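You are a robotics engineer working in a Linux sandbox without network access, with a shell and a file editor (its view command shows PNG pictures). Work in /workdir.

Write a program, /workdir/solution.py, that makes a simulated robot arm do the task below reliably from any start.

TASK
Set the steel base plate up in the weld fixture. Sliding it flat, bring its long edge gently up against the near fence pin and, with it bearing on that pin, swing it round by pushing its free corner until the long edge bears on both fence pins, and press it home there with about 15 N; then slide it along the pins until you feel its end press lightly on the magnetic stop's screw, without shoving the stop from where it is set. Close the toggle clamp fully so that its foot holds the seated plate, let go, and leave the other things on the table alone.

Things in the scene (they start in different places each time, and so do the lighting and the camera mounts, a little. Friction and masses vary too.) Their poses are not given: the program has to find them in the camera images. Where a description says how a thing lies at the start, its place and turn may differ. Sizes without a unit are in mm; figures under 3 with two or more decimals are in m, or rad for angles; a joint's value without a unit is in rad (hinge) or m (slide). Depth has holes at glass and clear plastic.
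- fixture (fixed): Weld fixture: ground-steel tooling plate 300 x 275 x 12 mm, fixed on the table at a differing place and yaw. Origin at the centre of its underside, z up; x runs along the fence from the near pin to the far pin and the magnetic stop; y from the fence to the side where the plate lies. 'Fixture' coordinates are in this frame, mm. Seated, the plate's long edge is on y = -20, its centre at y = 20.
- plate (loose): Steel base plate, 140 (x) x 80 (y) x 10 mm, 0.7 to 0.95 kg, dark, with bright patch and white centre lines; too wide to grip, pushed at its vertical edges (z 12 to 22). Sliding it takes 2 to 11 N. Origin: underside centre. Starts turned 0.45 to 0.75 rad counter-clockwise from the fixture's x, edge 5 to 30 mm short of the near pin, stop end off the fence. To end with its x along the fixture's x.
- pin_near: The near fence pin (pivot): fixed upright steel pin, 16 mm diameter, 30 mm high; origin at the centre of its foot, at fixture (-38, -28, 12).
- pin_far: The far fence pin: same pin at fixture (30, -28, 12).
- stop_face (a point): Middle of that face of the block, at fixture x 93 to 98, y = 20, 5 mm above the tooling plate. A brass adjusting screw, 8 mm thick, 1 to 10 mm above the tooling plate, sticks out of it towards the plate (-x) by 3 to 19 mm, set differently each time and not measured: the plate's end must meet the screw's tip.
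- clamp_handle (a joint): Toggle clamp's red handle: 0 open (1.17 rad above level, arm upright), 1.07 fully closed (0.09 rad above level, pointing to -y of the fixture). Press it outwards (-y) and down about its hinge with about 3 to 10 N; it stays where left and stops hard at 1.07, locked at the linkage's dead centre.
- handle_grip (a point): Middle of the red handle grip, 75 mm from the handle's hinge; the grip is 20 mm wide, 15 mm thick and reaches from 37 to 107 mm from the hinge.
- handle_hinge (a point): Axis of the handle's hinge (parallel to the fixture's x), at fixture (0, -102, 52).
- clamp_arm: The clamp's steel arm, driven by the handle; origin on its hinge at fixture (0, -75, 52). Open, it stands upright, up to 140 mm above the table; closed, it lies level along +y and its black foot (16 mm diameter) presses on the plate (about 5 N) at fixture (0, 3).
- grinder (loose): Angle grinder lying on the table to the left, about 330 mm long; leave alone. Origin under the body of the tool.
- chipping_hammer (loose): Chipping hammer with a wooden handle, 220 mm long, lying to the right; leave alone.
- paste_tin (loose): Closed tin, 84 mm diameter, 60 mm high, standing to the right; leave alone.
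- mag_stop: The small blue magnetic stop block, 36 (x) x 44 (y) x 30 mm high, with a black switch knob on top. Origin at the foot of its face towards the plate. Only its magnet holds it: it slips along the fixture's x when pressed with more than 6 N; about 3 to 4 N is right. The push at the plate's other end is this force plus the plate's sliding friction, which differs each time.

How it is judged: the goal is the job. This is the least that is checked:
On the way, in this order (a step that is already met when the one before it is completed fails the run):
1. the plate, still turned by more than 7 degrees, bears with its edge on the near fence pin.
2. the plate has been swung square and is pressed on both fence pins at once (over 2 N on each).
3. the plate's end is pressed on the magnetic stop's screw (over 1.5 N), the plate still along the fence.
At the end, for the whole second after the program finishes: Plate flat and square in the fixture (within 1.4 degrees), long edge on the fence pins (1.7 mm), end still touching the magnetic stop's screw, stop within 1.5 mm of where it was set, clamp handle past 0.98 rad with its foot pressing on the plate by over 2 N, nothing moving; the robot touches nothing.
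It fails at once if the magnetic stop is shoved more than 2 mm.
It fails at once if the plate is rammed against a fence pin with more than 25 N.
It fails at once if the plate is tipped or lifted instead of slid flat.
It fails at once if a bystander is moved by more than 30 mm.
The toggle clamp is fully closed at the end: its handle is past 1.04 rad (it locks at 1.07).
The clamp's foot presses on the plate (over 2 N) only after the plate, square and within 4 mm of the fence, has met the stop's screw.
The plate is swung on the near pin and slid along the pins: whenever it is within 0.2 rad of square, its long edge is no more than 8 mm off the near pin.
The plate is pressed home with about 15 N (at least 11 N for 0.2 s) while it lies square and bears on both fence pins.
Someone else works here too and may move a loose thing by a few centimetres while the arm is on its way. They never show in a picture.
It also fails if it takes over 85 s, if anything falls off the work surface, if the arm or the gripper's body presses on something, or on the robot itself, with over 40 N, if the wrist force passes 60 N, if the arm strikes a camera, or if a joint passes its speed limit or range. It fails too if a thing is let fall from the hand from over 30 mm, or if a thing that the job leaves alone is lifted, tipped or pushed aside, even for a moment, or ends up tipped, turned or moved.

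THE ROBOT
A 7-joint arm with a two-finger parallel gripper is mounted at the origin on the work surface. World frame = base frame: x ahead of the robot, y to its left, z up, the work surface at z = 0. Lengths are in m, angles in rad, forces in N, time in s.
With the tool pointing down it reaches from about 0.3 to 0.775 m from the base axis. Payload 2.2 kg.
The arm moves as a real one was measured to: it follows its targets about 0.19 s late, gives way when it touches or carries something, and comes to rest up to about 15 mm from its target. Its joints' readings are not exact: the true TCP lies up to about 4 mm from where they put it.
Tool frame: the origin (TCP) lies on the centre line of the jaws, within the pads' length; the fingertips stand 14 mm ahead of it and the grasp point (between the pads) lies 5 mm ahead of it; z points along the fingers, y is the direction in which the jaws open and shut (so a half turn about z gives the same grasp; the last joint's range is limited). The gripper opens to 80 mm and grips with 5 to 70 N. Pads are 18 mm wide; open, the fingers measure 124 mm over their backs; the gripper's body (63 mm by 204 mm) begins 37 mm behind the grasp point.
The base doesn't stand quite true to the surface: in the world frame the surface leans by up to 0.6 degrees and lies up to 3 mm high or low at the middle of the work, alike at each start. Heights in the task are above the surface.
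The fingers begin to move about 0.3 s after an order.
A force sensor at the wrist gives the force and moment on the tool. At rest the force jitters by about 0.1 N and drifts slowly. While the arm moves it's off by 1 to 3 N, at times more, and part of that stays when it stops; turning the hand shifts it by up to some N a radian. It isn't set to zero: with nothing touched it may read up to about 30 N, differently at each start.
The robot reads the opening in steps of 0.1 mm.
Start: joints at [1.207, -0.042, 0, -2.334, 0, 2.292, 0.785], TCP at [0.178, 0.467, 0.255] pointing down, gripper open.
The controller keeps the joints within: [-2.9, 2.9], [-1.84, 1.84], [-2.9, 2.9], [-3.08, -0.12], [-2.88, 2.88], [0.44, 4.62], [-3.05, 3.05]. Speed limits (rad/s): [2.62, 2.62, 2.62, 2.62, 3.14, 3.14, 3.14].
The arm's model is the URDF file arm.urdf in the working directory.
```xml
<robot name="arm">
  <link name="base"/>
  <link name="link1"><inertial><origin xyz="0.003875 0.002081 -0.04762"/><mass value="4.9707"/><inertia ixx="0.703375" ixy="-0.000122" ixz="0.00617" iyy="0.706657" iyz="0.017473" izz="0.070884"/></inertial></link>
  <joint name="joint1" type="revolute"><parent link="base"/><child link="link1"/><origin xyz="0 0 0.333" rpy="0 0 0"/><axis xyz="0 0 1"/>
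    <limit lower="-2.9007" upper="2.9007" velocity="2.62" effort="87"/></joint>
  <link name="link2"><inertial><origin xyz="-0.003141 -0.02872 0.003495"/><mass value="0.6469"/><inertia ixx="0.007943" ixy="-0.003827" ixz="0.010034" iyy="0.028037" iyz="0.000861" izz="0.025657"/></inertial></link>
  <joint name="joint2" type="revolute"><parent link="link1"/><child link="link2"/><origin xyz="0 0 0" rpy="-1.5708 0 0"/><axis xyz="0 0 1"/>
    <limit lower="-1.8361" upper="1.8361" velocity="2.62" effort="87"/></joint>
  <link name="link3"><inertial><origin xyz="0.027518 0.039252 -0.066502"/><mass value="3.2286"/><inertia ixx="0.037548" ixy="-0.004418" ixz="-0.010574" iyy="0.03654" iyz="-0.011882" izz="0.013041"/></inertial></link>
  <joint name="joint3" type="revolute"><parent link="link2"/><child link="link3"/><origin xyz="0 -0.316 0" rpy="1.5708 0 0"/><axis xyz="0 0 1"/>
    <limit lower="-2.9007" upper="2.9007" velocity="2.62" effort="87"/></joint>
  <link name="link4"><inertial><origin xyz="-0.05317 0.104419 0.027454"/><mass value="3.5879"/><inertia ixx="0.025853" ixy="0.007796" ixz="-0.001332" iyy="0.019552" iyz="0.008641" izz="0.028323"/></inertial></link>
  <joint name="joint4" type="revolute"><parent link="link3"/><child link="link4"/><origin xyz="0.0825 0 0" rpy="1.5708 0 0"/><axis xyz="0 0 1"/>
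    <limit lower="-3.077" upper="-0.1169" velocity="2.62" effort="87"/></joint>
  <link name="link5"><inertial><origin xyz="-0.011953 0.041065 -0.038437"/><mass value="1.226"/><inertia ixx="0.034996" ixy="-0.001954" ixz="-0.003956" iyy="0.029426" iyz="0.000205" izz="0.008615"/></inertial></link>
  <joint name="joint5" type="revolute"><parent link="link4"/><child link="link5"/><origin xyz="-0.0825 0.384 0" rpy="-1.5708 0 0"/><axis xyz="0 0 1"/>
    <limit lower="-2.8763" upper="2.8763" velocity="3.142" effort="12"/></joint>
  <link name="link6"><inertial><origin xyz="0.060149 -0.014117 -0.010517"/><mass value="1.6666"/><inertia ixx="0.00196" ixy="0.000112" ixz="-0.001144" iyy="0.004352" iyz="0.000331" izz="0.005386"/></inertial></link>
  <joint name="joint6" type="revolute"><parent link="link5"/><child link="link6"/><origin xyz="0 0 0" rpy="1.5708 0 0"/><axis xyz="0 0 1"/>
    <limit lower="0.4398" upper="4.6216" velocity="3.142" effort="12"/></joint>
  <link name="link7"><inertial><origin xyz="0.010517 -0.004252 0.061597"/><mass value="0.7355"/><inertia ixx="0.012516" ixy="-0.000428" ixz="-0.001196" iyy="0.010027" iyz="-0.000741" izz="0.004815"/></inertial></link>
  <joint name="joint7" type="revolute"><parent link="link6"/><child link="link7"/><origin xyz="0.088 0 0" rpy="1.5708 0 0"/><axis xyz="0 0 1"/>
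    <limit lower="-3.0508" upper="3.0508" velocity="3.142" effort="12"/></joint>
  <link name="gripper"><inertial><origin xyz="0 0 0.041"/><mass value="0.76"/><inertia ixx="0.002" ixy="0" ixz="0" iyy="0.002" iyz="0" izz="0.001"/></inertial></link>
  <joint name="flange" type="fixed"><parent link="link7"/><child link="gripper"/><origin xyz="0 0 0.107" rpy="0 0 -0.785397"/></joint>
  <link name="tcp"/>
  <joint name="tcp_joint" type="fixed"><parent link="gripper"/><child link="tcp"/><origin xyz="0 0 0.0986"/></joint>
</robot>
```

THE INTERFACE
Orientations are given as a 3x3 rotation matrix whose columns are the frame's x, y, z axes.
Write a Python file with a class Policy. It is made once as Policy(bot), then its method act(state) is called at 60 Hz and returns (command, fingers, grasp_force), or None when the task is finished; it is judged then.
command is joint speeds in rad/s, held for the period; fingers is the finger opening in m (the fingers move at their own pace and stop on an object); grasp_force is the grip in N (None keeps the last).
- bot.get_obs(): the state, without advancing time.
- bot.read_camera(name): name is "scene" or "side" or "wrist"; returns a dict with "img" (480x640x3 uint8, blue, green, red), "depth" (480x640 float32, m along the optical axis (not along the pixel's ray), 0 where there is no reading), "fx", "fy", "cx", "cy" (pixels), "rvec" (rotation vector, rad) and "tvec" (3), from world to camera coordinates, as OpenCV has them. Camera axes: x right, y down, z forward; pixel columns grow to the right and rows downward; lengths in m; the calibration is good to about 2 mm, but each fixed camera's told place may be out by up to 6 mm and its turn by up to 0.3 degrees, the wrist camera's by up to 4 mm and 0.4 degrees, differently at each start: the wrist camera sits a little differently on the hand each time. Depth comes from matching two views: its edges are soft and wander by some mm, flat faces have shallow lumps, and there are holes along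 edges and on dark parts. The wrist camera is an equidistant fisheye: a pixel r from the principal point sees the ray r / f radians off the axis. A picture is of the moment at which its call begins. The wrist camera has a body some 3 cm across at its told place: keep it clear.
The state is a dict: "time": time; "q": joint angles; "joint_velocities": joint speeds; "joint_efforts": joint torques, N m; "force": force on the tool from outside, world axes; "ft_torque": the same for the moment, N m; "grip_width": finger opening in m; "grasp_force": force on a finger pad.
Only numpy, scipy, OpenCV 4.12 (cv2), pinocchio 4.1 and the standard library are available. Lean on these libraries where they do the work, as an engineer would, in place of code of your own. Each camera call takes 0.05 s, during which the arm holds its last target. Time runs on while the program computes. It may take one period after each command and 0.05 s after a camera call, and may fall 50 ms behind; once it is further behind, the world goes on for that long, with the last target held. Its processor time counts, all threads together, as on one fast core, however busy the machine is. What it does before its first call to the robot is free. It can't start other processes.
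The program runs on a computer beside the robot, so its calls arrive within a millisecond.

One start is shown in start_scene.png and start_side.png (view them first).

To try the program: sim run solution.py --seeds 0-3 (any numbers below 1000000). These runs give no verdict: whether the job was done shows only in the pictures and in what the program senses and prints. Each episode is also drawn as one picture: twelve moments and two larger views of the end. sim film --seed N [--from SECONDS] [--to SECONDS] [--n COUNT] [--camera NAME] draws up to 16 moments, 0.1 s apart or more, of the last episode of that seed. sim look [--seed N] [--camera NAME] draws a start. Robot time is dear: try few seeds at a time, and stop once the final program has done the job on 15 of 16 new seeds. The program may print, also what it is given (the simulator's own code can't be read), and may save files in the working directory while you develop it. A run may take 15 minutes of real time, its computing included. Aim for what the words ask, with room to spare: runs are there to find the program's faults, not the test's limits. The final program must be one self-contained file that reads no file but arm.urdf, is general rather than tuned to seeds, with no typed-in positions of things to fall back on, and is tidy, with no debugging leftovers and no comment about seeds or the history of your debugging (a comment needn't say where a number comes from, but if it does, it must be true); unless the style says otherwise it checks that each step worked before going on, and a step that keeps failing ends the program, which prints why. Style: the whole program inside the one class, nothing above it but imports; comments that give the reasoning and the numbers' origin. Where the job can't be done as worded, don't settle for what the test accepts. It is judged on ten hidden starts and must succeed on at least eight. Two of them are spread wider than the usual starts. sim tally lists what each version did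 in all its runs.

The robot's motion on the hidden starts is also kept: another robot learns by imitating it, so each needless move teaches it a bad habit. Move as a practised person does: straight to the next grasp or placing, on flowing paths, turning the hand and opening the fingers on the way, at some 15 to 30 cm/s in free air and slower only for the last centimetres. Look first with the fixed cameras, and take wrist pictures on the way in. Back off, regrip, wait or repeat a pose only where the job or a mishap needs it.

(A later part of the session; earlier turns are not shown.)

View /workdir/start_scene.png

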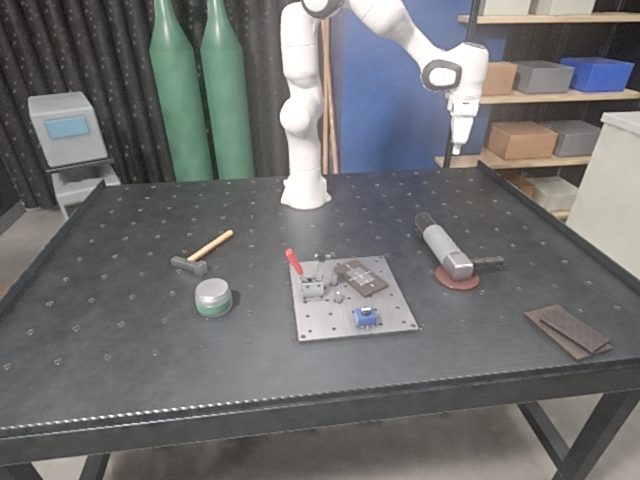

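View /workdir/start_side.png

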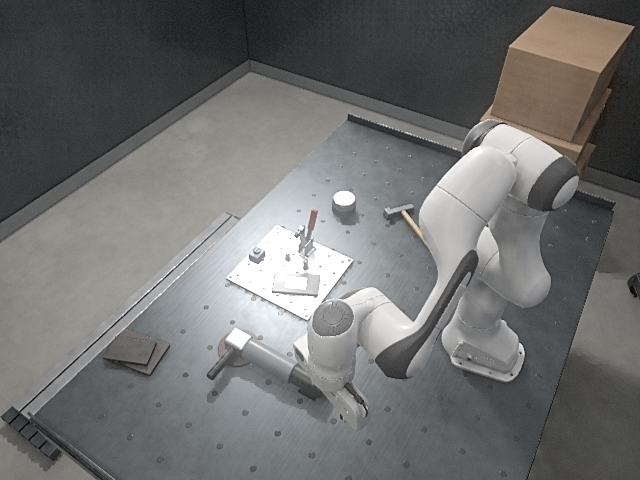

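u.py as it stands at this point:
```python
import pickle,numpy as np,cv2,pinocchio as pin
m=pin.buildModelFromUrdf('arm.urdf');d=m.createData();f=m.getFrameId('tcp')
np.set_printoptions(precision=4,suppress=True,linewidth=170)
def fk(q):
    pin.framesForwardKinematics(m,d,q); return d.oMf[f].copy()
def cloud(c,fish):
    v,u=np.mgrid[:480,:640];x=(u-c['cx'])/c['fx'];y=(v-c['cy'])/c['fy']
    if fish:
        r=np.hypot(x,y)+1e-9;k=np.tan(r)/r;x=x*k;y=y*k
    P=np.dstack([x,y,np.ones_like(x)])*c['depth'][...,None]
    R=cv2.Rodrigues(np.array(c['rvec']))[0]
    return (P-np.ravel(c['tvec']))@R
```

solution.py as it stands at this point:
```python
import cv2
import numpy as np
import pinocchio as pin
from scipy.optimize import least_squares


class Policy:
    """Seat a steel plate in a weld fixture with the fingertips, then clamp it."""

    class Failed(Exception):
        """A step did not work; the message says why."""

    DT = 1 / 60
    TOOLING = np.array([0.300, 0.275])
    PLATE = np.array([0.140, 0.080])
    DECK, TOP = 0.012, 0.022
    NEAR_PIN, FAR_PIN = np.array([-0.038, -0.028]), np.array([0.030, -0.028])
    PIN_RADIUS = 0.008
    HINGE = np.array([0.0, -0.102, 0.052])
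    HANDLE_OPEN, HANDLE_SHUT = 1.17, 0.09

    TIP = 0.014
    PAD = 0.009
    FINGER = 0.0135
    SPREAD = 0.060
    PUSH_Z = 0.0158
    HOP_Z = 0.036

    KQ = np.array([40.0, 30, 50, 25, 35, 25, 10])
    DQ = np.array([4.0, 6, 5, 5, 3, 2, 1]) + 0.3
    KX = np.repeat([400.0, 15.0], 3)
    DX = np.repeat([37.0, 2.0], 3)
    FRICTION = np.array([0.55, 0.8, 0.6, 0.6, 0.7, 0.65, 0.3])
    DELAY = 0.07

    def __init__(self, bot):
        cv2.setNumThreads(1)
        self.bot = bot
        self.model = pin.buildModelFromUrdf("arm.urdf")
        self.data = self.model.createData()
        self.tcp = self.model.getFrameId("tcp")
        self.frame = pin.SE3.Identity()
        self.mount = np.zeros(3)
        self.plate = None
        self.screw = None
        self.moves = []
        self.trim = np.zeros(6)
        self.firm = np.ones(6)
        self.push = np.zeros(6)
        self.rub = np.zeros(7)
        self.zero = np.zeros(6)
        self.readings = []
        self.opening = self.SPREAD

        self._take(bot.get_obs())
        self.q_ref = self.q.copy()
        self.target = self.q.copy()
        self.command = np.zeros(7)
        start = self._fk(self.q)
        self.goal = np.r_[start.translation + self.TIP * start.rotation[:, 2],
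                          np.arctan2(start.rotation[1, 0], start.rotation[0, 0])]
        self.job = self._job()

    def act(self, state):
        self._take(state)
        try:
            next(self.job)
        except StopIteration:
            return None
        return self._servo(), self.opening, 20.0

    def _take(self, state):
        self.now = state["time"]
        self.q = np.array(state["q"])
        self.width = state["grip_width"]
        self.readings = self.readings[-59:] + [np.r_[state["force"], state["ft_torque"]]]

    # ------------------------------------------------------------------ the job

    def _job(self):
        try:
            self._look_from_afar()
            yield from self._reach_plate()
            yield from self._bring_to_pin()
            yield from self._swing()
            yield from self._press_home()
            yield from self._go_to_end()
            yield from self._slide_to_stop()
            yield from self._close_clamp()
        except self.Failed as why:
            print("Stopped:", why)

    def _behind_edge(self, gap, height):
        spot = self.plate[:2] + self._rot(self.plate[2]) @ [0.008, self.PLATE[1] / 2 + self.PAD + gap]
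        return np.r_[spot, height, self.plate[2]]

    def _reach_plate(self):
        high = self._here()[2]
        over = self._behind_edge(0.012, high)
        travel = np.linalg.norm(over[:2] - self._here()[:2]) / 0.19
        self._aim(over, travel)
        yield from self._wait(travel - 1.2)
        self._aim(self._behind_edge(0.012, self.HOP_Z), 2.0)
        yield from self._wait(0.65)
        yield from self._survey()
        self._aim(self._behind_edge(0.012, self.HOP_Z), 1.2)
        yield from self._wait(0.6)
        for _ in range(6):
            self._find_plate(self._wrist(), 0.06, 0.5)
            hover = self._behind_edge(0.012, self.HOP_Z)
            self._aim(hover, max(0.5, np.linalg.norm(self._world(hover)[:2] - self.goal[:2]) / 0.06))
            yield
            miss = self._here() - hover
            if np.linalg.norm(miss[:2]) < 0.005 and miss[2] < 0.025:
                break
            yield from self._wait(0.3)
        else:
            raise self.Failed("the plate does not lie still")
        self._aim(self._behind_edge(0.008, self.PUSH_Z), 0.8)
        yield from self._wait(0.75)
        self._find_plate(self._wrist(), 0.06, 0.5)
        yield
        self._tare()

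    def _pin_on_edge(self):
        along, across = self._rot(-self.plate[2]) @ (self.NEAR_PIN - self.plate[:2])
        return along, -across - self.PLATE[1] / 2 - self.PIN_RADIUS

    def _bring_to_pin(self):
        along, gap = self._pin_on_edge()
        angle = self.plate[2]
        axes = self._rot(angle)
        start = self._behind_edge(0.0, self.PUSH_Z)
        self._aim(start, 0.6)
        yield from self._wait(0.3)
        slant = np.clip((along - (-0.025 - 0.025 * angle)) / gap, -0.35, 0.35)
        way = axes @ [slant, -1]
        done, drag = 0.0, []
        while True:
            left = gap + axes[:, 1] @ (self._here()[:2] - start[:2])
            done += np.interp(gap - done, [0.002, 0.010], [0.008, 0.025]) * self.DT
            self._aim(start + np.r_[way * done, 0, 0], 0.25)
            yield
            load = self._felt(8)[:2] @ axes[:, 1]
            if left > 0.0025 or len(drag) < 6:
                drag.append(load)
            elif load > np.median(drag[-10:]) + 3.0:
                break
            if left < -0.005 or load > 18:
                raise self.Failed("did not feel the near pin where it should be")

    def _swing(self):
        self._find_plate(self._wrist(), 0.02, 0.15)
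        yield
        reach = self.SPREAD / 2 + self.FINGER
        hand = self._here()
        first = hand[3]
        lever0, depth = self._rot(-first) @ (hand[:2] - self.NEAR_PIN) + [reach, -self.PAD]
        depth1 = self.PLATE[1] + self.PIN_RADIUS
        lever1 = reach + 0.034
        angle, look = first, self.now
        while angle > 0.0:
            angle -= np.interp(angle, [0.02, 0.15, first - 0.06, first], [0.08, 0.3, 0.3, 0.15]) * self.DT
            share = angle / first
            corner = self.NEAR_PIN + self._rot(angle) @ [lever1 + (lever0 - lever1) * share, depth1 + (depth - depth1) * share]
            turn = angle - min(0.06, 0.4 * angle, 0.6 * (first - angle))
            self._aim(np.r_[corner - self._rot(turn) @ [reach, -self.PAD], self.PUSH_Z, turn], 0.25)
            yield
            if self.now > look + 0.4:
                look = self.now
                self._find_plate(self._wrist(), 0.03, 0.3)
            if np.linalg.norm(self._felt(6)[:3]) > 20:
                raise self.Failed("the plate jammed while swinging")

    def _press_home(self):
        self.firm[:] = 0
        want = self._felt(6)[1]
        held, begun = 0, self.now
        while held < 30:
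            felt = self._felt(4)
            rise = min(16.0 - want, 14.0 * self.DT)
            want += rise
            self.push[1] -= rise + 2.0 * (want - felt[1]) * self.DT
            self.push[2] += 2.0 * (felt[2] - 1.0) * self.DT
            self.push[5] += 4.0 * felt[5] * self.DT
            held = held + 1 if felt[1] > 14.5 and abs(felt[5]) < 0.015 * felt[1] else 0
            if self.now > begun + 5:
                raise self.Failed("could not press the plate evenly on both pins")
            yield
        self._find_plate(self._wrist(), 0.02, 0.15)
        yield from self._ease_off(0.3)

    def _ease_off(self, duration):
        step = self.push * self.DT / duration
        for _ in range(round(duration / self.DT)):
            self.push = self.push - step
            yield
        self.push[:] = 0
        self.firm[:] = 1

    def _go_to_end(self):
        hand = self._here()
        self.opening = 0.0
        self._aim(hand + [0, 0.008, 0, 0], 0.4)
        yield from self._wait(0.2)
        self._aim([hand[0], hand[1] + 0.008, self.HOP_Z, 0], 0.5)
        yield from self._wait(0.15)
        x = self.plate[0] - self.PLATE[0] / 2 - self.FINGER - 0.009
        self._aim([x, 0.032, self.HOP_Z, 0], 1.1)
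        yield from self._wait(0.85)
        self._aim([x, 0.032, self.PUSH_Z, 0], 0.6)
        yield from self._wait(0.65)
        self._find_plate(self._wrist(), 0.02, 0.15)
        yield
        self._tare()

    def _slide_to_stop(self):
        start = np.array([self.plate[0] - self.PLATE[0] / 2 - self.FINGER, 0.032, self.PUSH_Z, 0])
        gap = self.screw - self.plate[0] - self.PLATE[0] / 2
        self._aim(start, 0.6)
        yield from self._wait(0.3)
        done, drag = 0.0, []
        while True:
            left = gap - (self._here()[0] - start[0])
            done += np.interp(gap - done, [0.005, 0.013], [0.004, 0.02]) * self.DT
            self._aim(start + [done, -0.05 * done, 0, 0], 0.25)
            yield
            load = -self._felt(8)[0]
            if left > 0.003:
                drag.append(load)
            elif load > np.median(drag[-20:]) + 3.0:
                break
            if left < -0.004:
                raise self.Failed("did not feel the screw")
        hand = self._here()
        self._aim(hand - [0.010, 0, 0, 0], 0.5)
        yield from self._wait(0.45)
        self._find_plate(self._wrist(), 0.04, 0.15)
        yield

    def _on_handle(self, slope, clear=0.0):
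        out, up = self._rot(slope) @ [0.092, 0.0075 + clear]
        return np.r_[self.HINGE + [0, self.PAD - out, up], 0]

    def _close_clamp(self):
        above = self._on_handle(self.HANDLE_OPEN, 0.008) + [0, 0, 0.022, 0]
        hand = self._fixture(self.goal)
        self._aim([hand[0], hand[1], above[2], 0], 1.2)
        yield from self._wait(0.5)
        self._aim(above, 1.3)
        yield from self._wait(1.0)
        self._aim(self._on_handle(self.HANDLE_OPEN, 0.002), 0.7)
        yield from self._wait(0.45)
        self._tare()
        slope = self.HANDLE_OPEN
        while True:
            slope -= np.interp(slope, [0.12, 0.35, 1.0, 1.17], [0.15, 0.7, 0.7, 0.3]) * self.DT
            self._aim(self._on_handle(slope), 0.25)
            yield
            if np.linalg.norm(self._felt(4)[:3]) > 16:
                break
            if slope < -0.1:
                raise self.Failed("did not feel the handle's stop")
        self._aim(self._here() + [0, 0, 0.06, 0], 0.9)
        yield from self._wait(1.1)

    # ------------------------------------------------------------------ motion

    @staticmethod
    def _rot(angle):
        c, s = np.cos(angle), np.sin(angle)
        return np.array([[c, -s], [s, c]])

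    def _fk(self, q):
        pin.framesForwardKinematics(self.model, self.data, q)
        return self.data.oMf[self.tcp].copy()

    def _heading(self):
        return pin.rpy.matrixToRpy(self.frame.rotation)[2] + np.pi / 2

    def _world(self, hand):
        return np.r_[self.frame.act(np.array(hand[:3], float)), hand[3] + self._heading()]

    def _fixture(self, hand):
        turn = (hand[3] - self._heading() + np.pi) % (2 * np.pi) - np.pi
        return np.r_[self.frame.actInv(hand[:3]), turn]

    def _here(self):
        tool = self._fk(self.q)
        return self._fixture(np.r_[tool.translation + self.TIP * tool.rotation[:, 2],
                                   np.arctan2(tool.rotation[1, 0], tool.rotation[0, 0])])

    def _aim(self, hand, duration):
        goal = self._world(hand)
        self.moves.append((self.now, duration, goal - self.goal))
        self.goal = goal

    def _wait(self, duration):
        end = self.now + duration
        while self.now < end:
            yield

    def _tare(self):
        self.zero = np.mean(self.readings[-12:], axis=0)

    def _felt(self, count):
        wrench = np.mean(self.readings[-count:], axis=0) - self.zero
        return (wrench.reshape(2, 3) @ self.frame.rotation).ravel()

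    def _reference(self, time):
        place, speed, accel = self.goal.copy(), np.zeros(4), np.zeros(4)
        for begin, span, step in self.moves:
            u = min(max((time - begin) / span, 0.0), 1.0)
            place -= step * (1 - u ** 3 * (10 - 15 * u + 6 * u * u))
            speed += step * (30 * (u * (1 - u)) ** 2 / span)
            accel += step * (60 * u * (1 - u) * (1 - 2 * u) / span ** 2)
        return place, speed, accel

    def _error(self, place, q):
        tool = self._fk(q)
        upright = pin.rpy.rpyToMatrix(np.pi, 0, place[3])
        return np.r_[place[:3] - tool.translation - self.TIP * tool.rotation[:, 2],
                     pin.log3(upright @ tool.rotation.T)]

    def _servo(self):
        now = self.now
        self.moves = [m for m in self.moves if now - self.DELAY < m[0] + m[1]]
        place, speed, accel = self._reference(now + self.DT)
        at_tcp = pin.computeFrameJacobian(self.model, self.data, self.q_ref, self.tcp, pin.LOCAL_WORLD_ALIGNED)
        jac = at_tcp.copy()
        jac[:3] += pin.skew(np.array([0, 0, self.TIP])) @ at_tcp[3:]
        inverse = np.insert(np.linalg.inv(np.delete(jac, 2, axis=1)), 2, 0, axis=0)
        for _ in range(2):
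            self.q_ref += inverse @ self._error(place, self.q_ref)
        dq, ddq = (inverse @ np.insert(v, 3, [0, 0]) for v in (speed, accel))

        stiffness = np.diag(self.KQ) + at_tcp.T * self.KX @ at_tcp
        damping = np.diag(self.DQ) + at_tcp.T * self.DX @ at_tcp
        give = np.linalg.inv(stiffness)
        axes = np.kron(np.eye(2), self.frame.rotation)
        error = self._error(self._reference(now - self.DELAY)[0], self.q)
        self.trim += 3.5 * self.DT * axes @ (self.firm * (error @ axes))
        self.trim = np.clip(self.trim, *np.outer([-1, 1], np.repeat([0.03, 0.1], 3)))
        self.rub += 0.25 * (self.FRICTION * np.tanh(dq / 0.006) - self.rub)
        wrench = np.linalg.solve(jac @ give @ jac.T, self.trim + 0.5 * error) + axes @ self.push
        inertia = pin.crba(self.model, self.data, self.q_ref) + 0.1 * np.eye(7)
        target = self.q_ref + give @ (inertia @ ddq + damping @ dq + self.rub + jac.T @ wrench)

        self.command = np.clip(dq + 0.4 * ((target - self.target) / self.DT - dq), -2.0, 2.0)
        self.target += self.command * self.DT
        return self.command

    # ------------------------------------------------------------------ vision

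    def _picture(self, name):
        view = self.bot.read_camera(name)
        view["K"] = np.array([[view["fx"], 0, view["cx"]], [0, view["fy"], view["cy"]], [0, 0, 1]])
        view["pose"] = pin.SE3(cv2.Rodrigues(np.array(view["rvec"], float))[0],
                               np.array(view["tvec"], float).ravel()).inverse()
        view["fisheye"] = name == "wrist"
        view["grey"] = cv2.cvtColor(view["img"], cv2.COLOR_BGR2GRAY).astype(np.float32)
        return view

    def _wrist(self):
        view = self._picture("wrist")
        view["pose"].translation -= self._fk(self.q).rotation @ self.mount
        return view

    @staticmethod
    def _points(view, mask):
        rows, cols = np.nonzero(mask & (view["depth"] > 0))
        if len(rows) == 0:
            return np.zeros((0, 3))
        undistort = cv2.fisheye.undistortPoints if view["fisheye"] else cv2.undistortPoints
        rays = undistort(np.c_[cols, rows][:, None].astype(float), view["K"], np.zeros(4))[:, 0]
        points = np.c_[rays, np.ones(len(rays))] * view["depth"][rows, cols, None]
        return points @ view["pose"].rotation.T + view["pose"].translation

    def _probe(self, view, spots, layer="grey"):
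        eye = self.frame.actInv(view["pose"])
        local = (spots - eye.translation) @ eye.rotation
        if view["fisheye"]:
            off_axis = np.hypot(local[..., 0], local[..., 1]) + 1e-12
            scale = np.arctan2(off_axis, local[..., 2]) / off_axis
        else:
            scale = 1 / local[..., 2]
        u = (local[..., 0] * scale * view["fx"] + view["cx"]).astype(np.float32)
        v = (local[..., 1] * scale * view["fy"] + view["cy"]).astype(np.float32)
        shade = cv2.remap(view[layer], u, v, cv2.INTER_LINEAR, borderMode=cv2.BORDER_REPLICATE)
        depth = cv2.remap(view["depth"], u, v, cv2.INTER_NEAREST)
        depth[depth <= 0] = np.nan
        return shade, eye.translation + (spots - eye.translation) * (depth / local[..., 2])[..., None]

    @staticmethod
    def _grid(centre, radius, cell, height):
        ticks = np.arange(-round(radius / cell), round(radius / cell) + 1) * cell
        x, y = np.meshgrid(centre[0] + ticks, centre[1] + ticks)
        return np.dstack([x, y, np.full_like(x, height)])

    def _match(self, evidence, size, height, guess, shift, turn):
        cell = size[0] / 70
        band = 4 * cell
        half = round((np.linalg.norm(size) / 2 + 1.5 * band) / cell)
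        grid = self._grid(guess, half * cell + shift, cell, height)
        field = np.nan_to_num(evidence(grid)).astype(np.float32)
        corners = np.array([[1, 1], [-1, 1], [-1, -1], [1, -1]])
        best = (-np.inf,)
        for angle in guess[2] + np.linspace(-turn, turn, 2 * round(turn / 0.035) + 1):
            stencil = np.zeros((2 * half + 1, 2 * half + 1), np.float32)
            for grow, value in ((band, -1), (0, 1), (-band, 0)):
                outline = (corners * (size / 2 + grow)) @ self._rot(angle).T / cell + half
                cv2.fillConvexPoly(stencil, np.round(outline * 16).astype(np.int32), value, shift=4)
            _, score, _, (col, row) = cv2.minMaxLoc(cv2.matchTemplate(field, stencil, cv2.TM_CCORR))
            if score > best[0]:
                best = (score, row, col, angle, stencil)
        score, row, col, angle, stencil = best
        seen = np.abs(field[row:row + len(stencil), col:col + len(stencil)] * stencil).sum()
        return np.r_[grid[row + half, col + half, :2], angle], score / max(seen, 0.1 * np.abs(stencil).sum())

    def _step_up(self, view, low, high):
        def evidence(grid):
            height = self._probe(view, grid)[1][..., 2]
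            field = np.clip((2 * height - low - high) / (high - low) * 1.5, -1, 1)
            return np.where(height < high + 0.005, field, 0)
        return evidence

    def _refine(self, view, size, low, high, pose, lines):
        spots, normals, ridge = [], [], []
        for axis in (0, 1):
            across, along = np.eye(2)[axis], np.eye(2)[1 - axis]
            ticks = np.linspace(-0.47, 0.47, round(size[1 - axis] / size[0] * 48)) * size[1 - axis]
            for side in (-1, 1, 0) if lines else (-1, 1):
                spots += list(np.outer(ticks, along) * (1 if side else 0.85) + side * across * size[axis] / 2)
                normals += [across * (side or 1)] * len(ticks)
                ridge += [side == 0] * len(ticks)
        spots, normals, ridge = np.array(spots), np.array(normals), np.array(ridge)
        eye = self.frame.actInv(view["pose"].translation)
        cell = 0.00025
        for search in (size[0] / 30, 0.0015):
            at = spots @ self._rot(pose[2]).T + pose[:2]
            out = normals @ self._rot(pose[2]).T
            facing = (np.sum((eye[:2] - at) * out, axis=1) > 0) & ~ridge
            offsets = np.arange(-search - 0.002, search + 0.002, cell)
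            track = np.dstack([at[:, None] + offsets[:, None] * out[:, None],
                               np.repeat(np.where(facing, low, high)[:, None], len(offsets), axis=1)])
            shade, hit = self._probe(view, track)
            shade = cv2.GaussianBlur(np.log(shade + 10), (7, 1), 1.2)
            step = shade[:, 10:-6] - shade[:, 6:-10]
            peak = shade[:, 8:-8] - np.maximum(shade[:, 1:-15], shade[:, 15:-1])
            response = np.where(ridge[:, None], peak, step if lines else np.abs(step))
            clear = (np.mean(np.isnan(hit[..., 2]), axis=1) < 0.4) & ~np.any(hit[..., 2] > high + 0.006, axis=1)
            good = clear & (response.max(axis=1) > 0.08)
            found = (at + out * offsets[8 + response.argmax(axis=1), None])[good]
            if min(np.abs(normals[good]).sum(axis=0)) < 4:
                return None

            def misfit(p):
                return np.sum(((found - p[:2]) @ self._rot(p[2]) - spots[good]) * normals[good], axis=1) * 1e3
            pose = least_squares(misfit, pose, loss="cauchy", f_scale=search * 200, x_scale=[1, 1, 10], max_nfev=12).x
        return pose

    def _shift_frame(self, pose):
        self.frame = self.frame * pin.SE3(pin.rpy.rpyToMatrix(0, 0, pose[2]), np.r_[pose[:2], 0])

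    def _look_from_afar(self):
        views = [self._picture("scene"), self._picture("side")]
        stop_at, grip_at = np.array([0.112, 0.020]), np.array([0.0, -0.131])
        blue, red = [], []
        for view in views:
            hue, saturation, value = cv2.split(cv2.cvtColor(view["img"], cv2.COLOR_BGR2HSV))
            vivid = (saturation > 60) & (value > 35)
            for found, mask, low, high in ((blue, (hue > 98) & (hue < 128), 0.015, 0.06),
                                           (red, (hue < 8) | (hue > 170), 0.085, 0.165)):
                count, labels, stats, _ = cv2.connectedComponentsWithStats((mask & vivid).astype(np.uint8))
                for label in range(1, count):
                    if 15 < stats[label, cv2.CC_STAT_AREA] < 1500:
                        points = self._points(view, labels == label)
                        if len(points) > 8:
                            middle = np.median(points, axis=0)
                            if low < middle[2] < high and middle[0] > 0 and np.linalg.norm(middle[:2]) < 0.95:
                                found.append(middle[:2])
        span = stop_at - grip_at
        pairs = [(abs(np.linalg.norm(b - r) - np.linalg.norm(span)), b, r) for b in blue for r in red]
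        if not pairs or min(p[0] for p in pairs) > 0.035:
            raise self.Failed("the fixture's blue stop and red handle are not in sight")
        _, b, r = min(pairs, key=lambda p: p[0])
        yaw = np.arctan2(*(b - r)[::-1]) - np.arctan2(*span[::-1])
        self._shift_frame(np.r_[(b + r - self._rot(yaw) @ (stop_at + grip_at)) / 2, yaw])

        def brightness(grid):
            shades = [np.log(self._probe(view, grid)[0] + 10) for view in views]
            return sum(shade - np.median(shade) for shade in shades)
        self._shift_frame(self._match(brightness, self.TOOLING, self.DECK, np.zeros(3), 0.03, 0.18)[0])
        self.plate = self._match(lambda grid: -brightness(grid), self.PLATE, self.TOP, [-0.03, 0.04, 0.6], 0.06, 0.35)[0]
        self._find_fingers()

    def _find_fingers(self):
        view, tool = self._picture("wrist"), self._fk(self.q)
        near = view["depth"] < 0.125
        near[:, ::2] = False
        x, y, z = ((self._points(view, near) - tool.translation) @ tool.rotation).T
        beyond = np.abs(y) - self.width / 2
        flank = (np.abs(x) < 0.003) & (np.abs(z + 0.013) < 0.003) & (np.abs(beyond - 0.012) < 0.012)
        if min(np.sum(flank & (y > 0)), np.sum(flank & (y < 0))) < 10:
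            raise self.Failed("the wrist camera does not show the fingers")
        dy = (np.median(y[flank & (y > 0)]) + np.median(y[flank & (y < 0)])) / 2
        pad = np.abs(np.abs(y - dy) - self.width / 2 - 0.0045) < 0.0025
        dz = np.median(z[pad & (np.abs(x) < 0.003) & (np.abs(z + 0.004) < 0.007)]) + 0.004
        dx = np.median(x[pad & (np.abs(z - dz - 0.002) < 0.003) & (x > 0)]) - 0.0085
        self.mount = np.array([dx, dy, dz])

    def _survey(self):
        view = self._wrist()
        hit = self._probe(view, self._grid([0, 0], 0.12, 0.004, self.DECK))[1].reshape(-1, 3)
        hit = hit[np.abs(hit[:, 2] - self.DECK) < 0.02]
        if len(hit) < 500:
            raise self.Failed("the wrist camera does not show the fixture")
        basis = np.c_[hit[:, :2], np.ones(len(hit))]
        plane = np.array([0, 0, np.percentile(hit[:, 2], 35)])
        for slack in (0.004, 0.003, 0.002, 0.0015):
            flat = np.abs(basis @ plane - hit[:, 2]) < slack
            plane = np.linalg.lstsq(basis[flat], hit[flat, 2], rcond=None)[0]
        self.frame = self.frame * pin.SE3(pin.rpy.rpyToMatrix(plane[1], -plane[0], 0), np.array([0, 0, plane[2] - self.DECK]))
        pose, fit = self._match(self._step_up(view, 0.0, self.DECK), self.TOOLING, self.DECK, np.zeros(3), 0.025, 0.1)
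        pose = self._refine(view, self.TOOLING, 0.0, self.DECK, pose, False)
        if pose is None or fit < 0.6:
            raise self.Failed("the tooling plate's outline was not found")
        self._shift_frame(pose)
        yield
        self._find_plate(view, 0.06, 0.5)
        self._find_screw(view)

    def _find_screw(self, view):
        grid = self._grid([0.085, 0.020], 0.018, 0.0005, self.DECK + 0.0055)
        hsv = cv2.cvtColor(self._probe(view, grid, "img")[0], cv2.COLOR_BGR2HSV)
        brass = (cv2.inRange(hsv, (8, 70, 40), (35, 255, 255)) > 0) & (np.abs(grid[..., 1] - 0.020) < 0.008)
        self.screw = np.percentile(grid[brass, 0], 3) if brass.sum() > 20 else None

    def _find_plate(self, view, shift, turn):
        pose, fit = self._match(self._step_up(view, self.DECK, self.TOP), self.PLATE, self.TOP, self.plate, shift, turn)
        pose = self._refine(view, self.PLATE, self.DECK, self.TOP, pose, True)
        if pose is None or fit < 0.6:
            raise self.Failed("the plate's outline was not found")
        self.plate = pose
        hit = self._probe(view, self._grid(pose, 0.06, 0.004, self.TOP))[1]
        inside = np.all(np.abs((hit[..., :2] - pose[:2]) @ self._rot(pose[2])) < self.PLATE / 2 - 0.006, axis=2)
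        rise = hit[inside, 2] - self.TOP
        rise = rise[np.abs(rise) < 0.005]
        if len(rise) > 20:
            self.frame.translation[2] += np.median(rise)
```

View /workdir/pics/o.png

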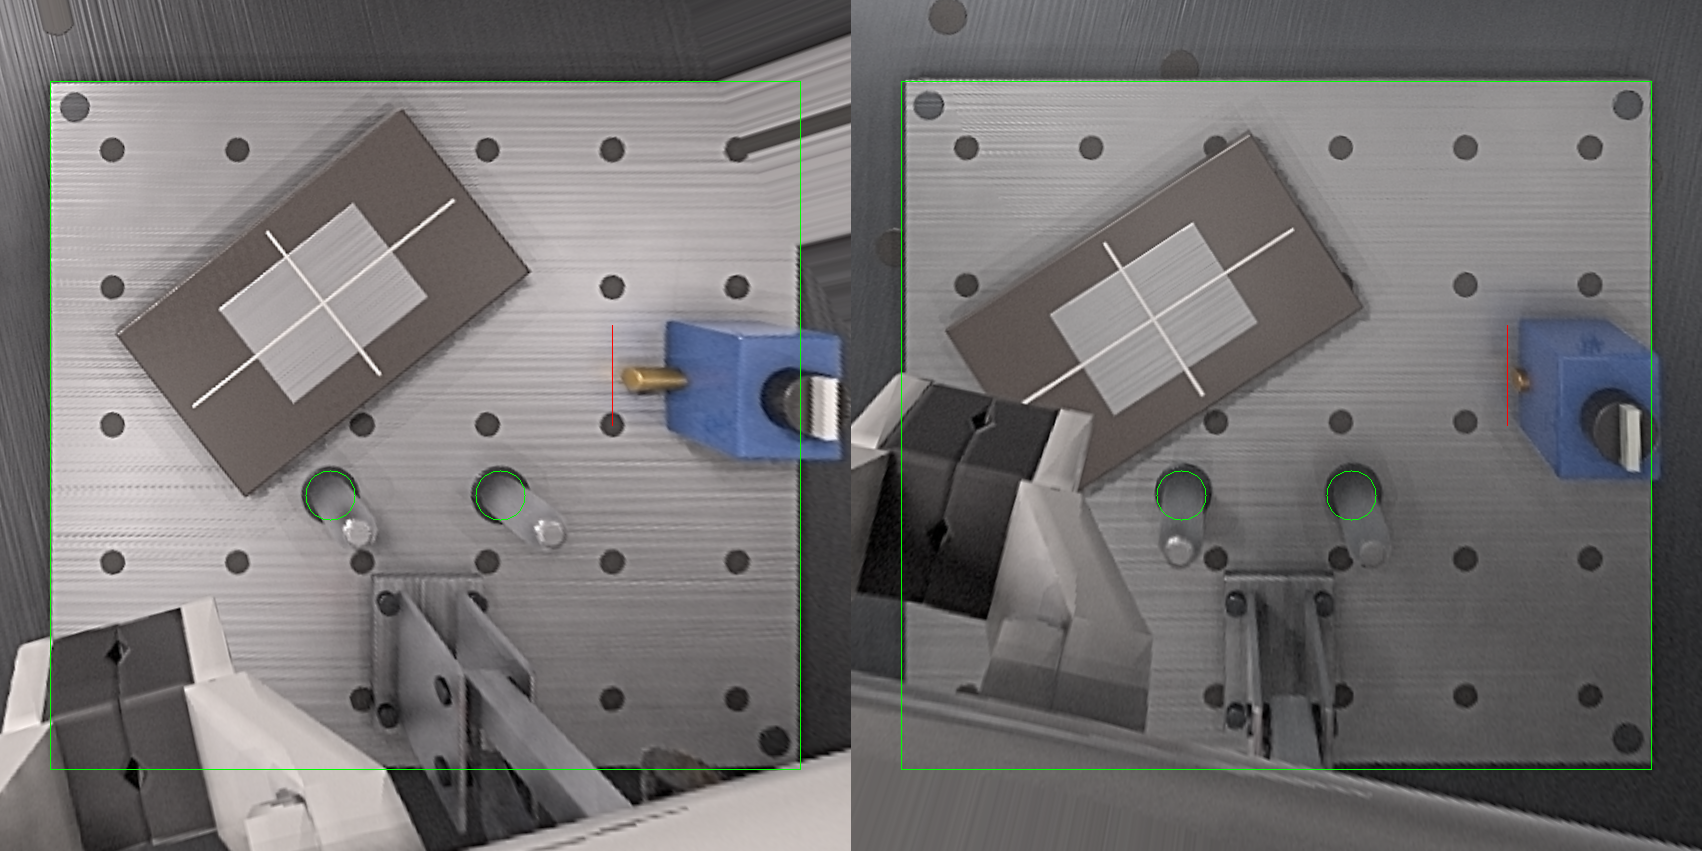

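```bash
cd /workdir; sed -i 's/0.0005, self.DECK + 0.0055)/0.0005, self.DECK + 0.002)/' solution.py
cat > go.sh <<'E'
#!/bin/bash
cd /workdir; cat solution.py dbg_tail.py > dbg.py; [ -n "$Q" ] && echo "VERB=False" >> dbg.py; sim run dbg.py --seeds $1
E
chmod +x go.sh; ./go.sh 0
cat > pl.py <<'E'
from u import *
import sys
r=pickle.load(open(f'd/run_{sys.argv[1]}.pkl','rb'));L=r['log']
t0=float(sys.argv[2]) if len(sys.argv)>2 else 0;t1=float(sys.argv[3]) if len(sys.argv)>3 else 99
L=[l for l in L if t0<=l['t']<=t1];t=np.array([l['t'] for l in L]);A=lambda k:np.array([l[k] for l in L])
pan=[('F',A('felt')[:,:3],None),('M',A('felt')[:,3:],None),('err mm',(A('here')-A('ref'))[:,:3]*1e3,(-6,6)),('pos',A('here')[:,:3]*1e3,None),('z',A('here')[:,2:3]*1e3,(10,25)),('cmd',A('cmd'),None)]
W,H=1500,190;I=np.full((H*len(pan),W,3),255,'u1');X=lambda a:(50+(a-t[0])/(t[-1]-t[0])*(W-60))
for i,(n,Y,lim) in enumerate(pan):
    lo,hi=lim or (Y.min(),Y.max());yy=lambda a:i*H+H-10-(np.clip(a,lo,hi)-lo)/(hi-lo)*(H-20)
    st=10**np.floor(np.log10((hi-lo)/2));st*=2 if (hi-lo)/st>10 else 1
    for g in np.arange(np.ceil(lo/st)*st,hi,st):cv2.line(I,(50,int(yy(g))),(W,int(yy(g))),(225,)*3);cv2.putText(I,'%.3g'%round(g,4),(2,int(yy(g))+4),0,.38,(0,0,0))
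    for g in np.arange(np.ceil(t[0]),t[-1]):cv2.line(I,(int(X(g)),i*H),(int(X(g)),i*H+H),(225,)*3);cv2.putText(I,'%d'%g,(int(X(g)),i*H+H-1),0,.38,(0,0,0))
    for k in range(Y.shape[1]):cv2.polylines(I,[np.c_[X(t),yy(Y[:,k])].astype('i4')],False,[(0,0,220),(0,150,0),(220,0,0),(0,150,200),(150,0,150),(150,150,0),(0,0,0)][k],1,cv2.LINE_AA)
    cv2.putText(I,n,(55,i*H+14),0,.5,(0,0,0))
for a,b in zip(L,L[1:]):
    if a['stage']!=b['stage']:cv2.line(I,(int(X(b['t'])),0),(int(X(b['t'])),len(I)),(100,)*3);cv2.putText(I,b['stage'],(int(X(b['t'])),26),0,.4,(0,0,0))
cv2.imwrite('pics/p.png',I)
E
python3 pl.py 2
```

View /workdir/pics/p.png

```text
seed 0: ran (5.33 s)
  peaks (forces smoothed over 0.04 s; joint_speed as a share of its limit): {'wrist_N': 0.95, 'joint_speed': 0.42}
  printed:
    0.00 _reach_plate [-514.3  352.1  239.7 -130.8]
       2.15 plate [-44.1  52.8 667.8] pin [-45.3  19.2] hand [-114.6  131.9  199.7  585.1] z0 4.0 F [ 1.2  4.4 -6.6] 64ms
       2.75 plate [-45.2  54.7 671.2] pin [-45.8  21.2] hand [-82.6 111.6  89.1 649.2] z0 3.6 F [ 0.3  5.3 -8.6] 48ms
       3.12 plate [-45.4  54.8 671.6] pin [-45.7  21.4] hand [-76.9 108.4  49.2 667.8] z0 3.5 F [ 0.7  4.7 -6.5] 47ms
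    Stopped: the plate's outline was not found
    saved 2 mount [-2.6  1.8 -0.7] screw None frame [ 0.608 -0.004  0.003] [-0.014 -0.012 -0.235]
seed 0 drawn, picture: /workdir/pics/film_3_0.png
1 run
```

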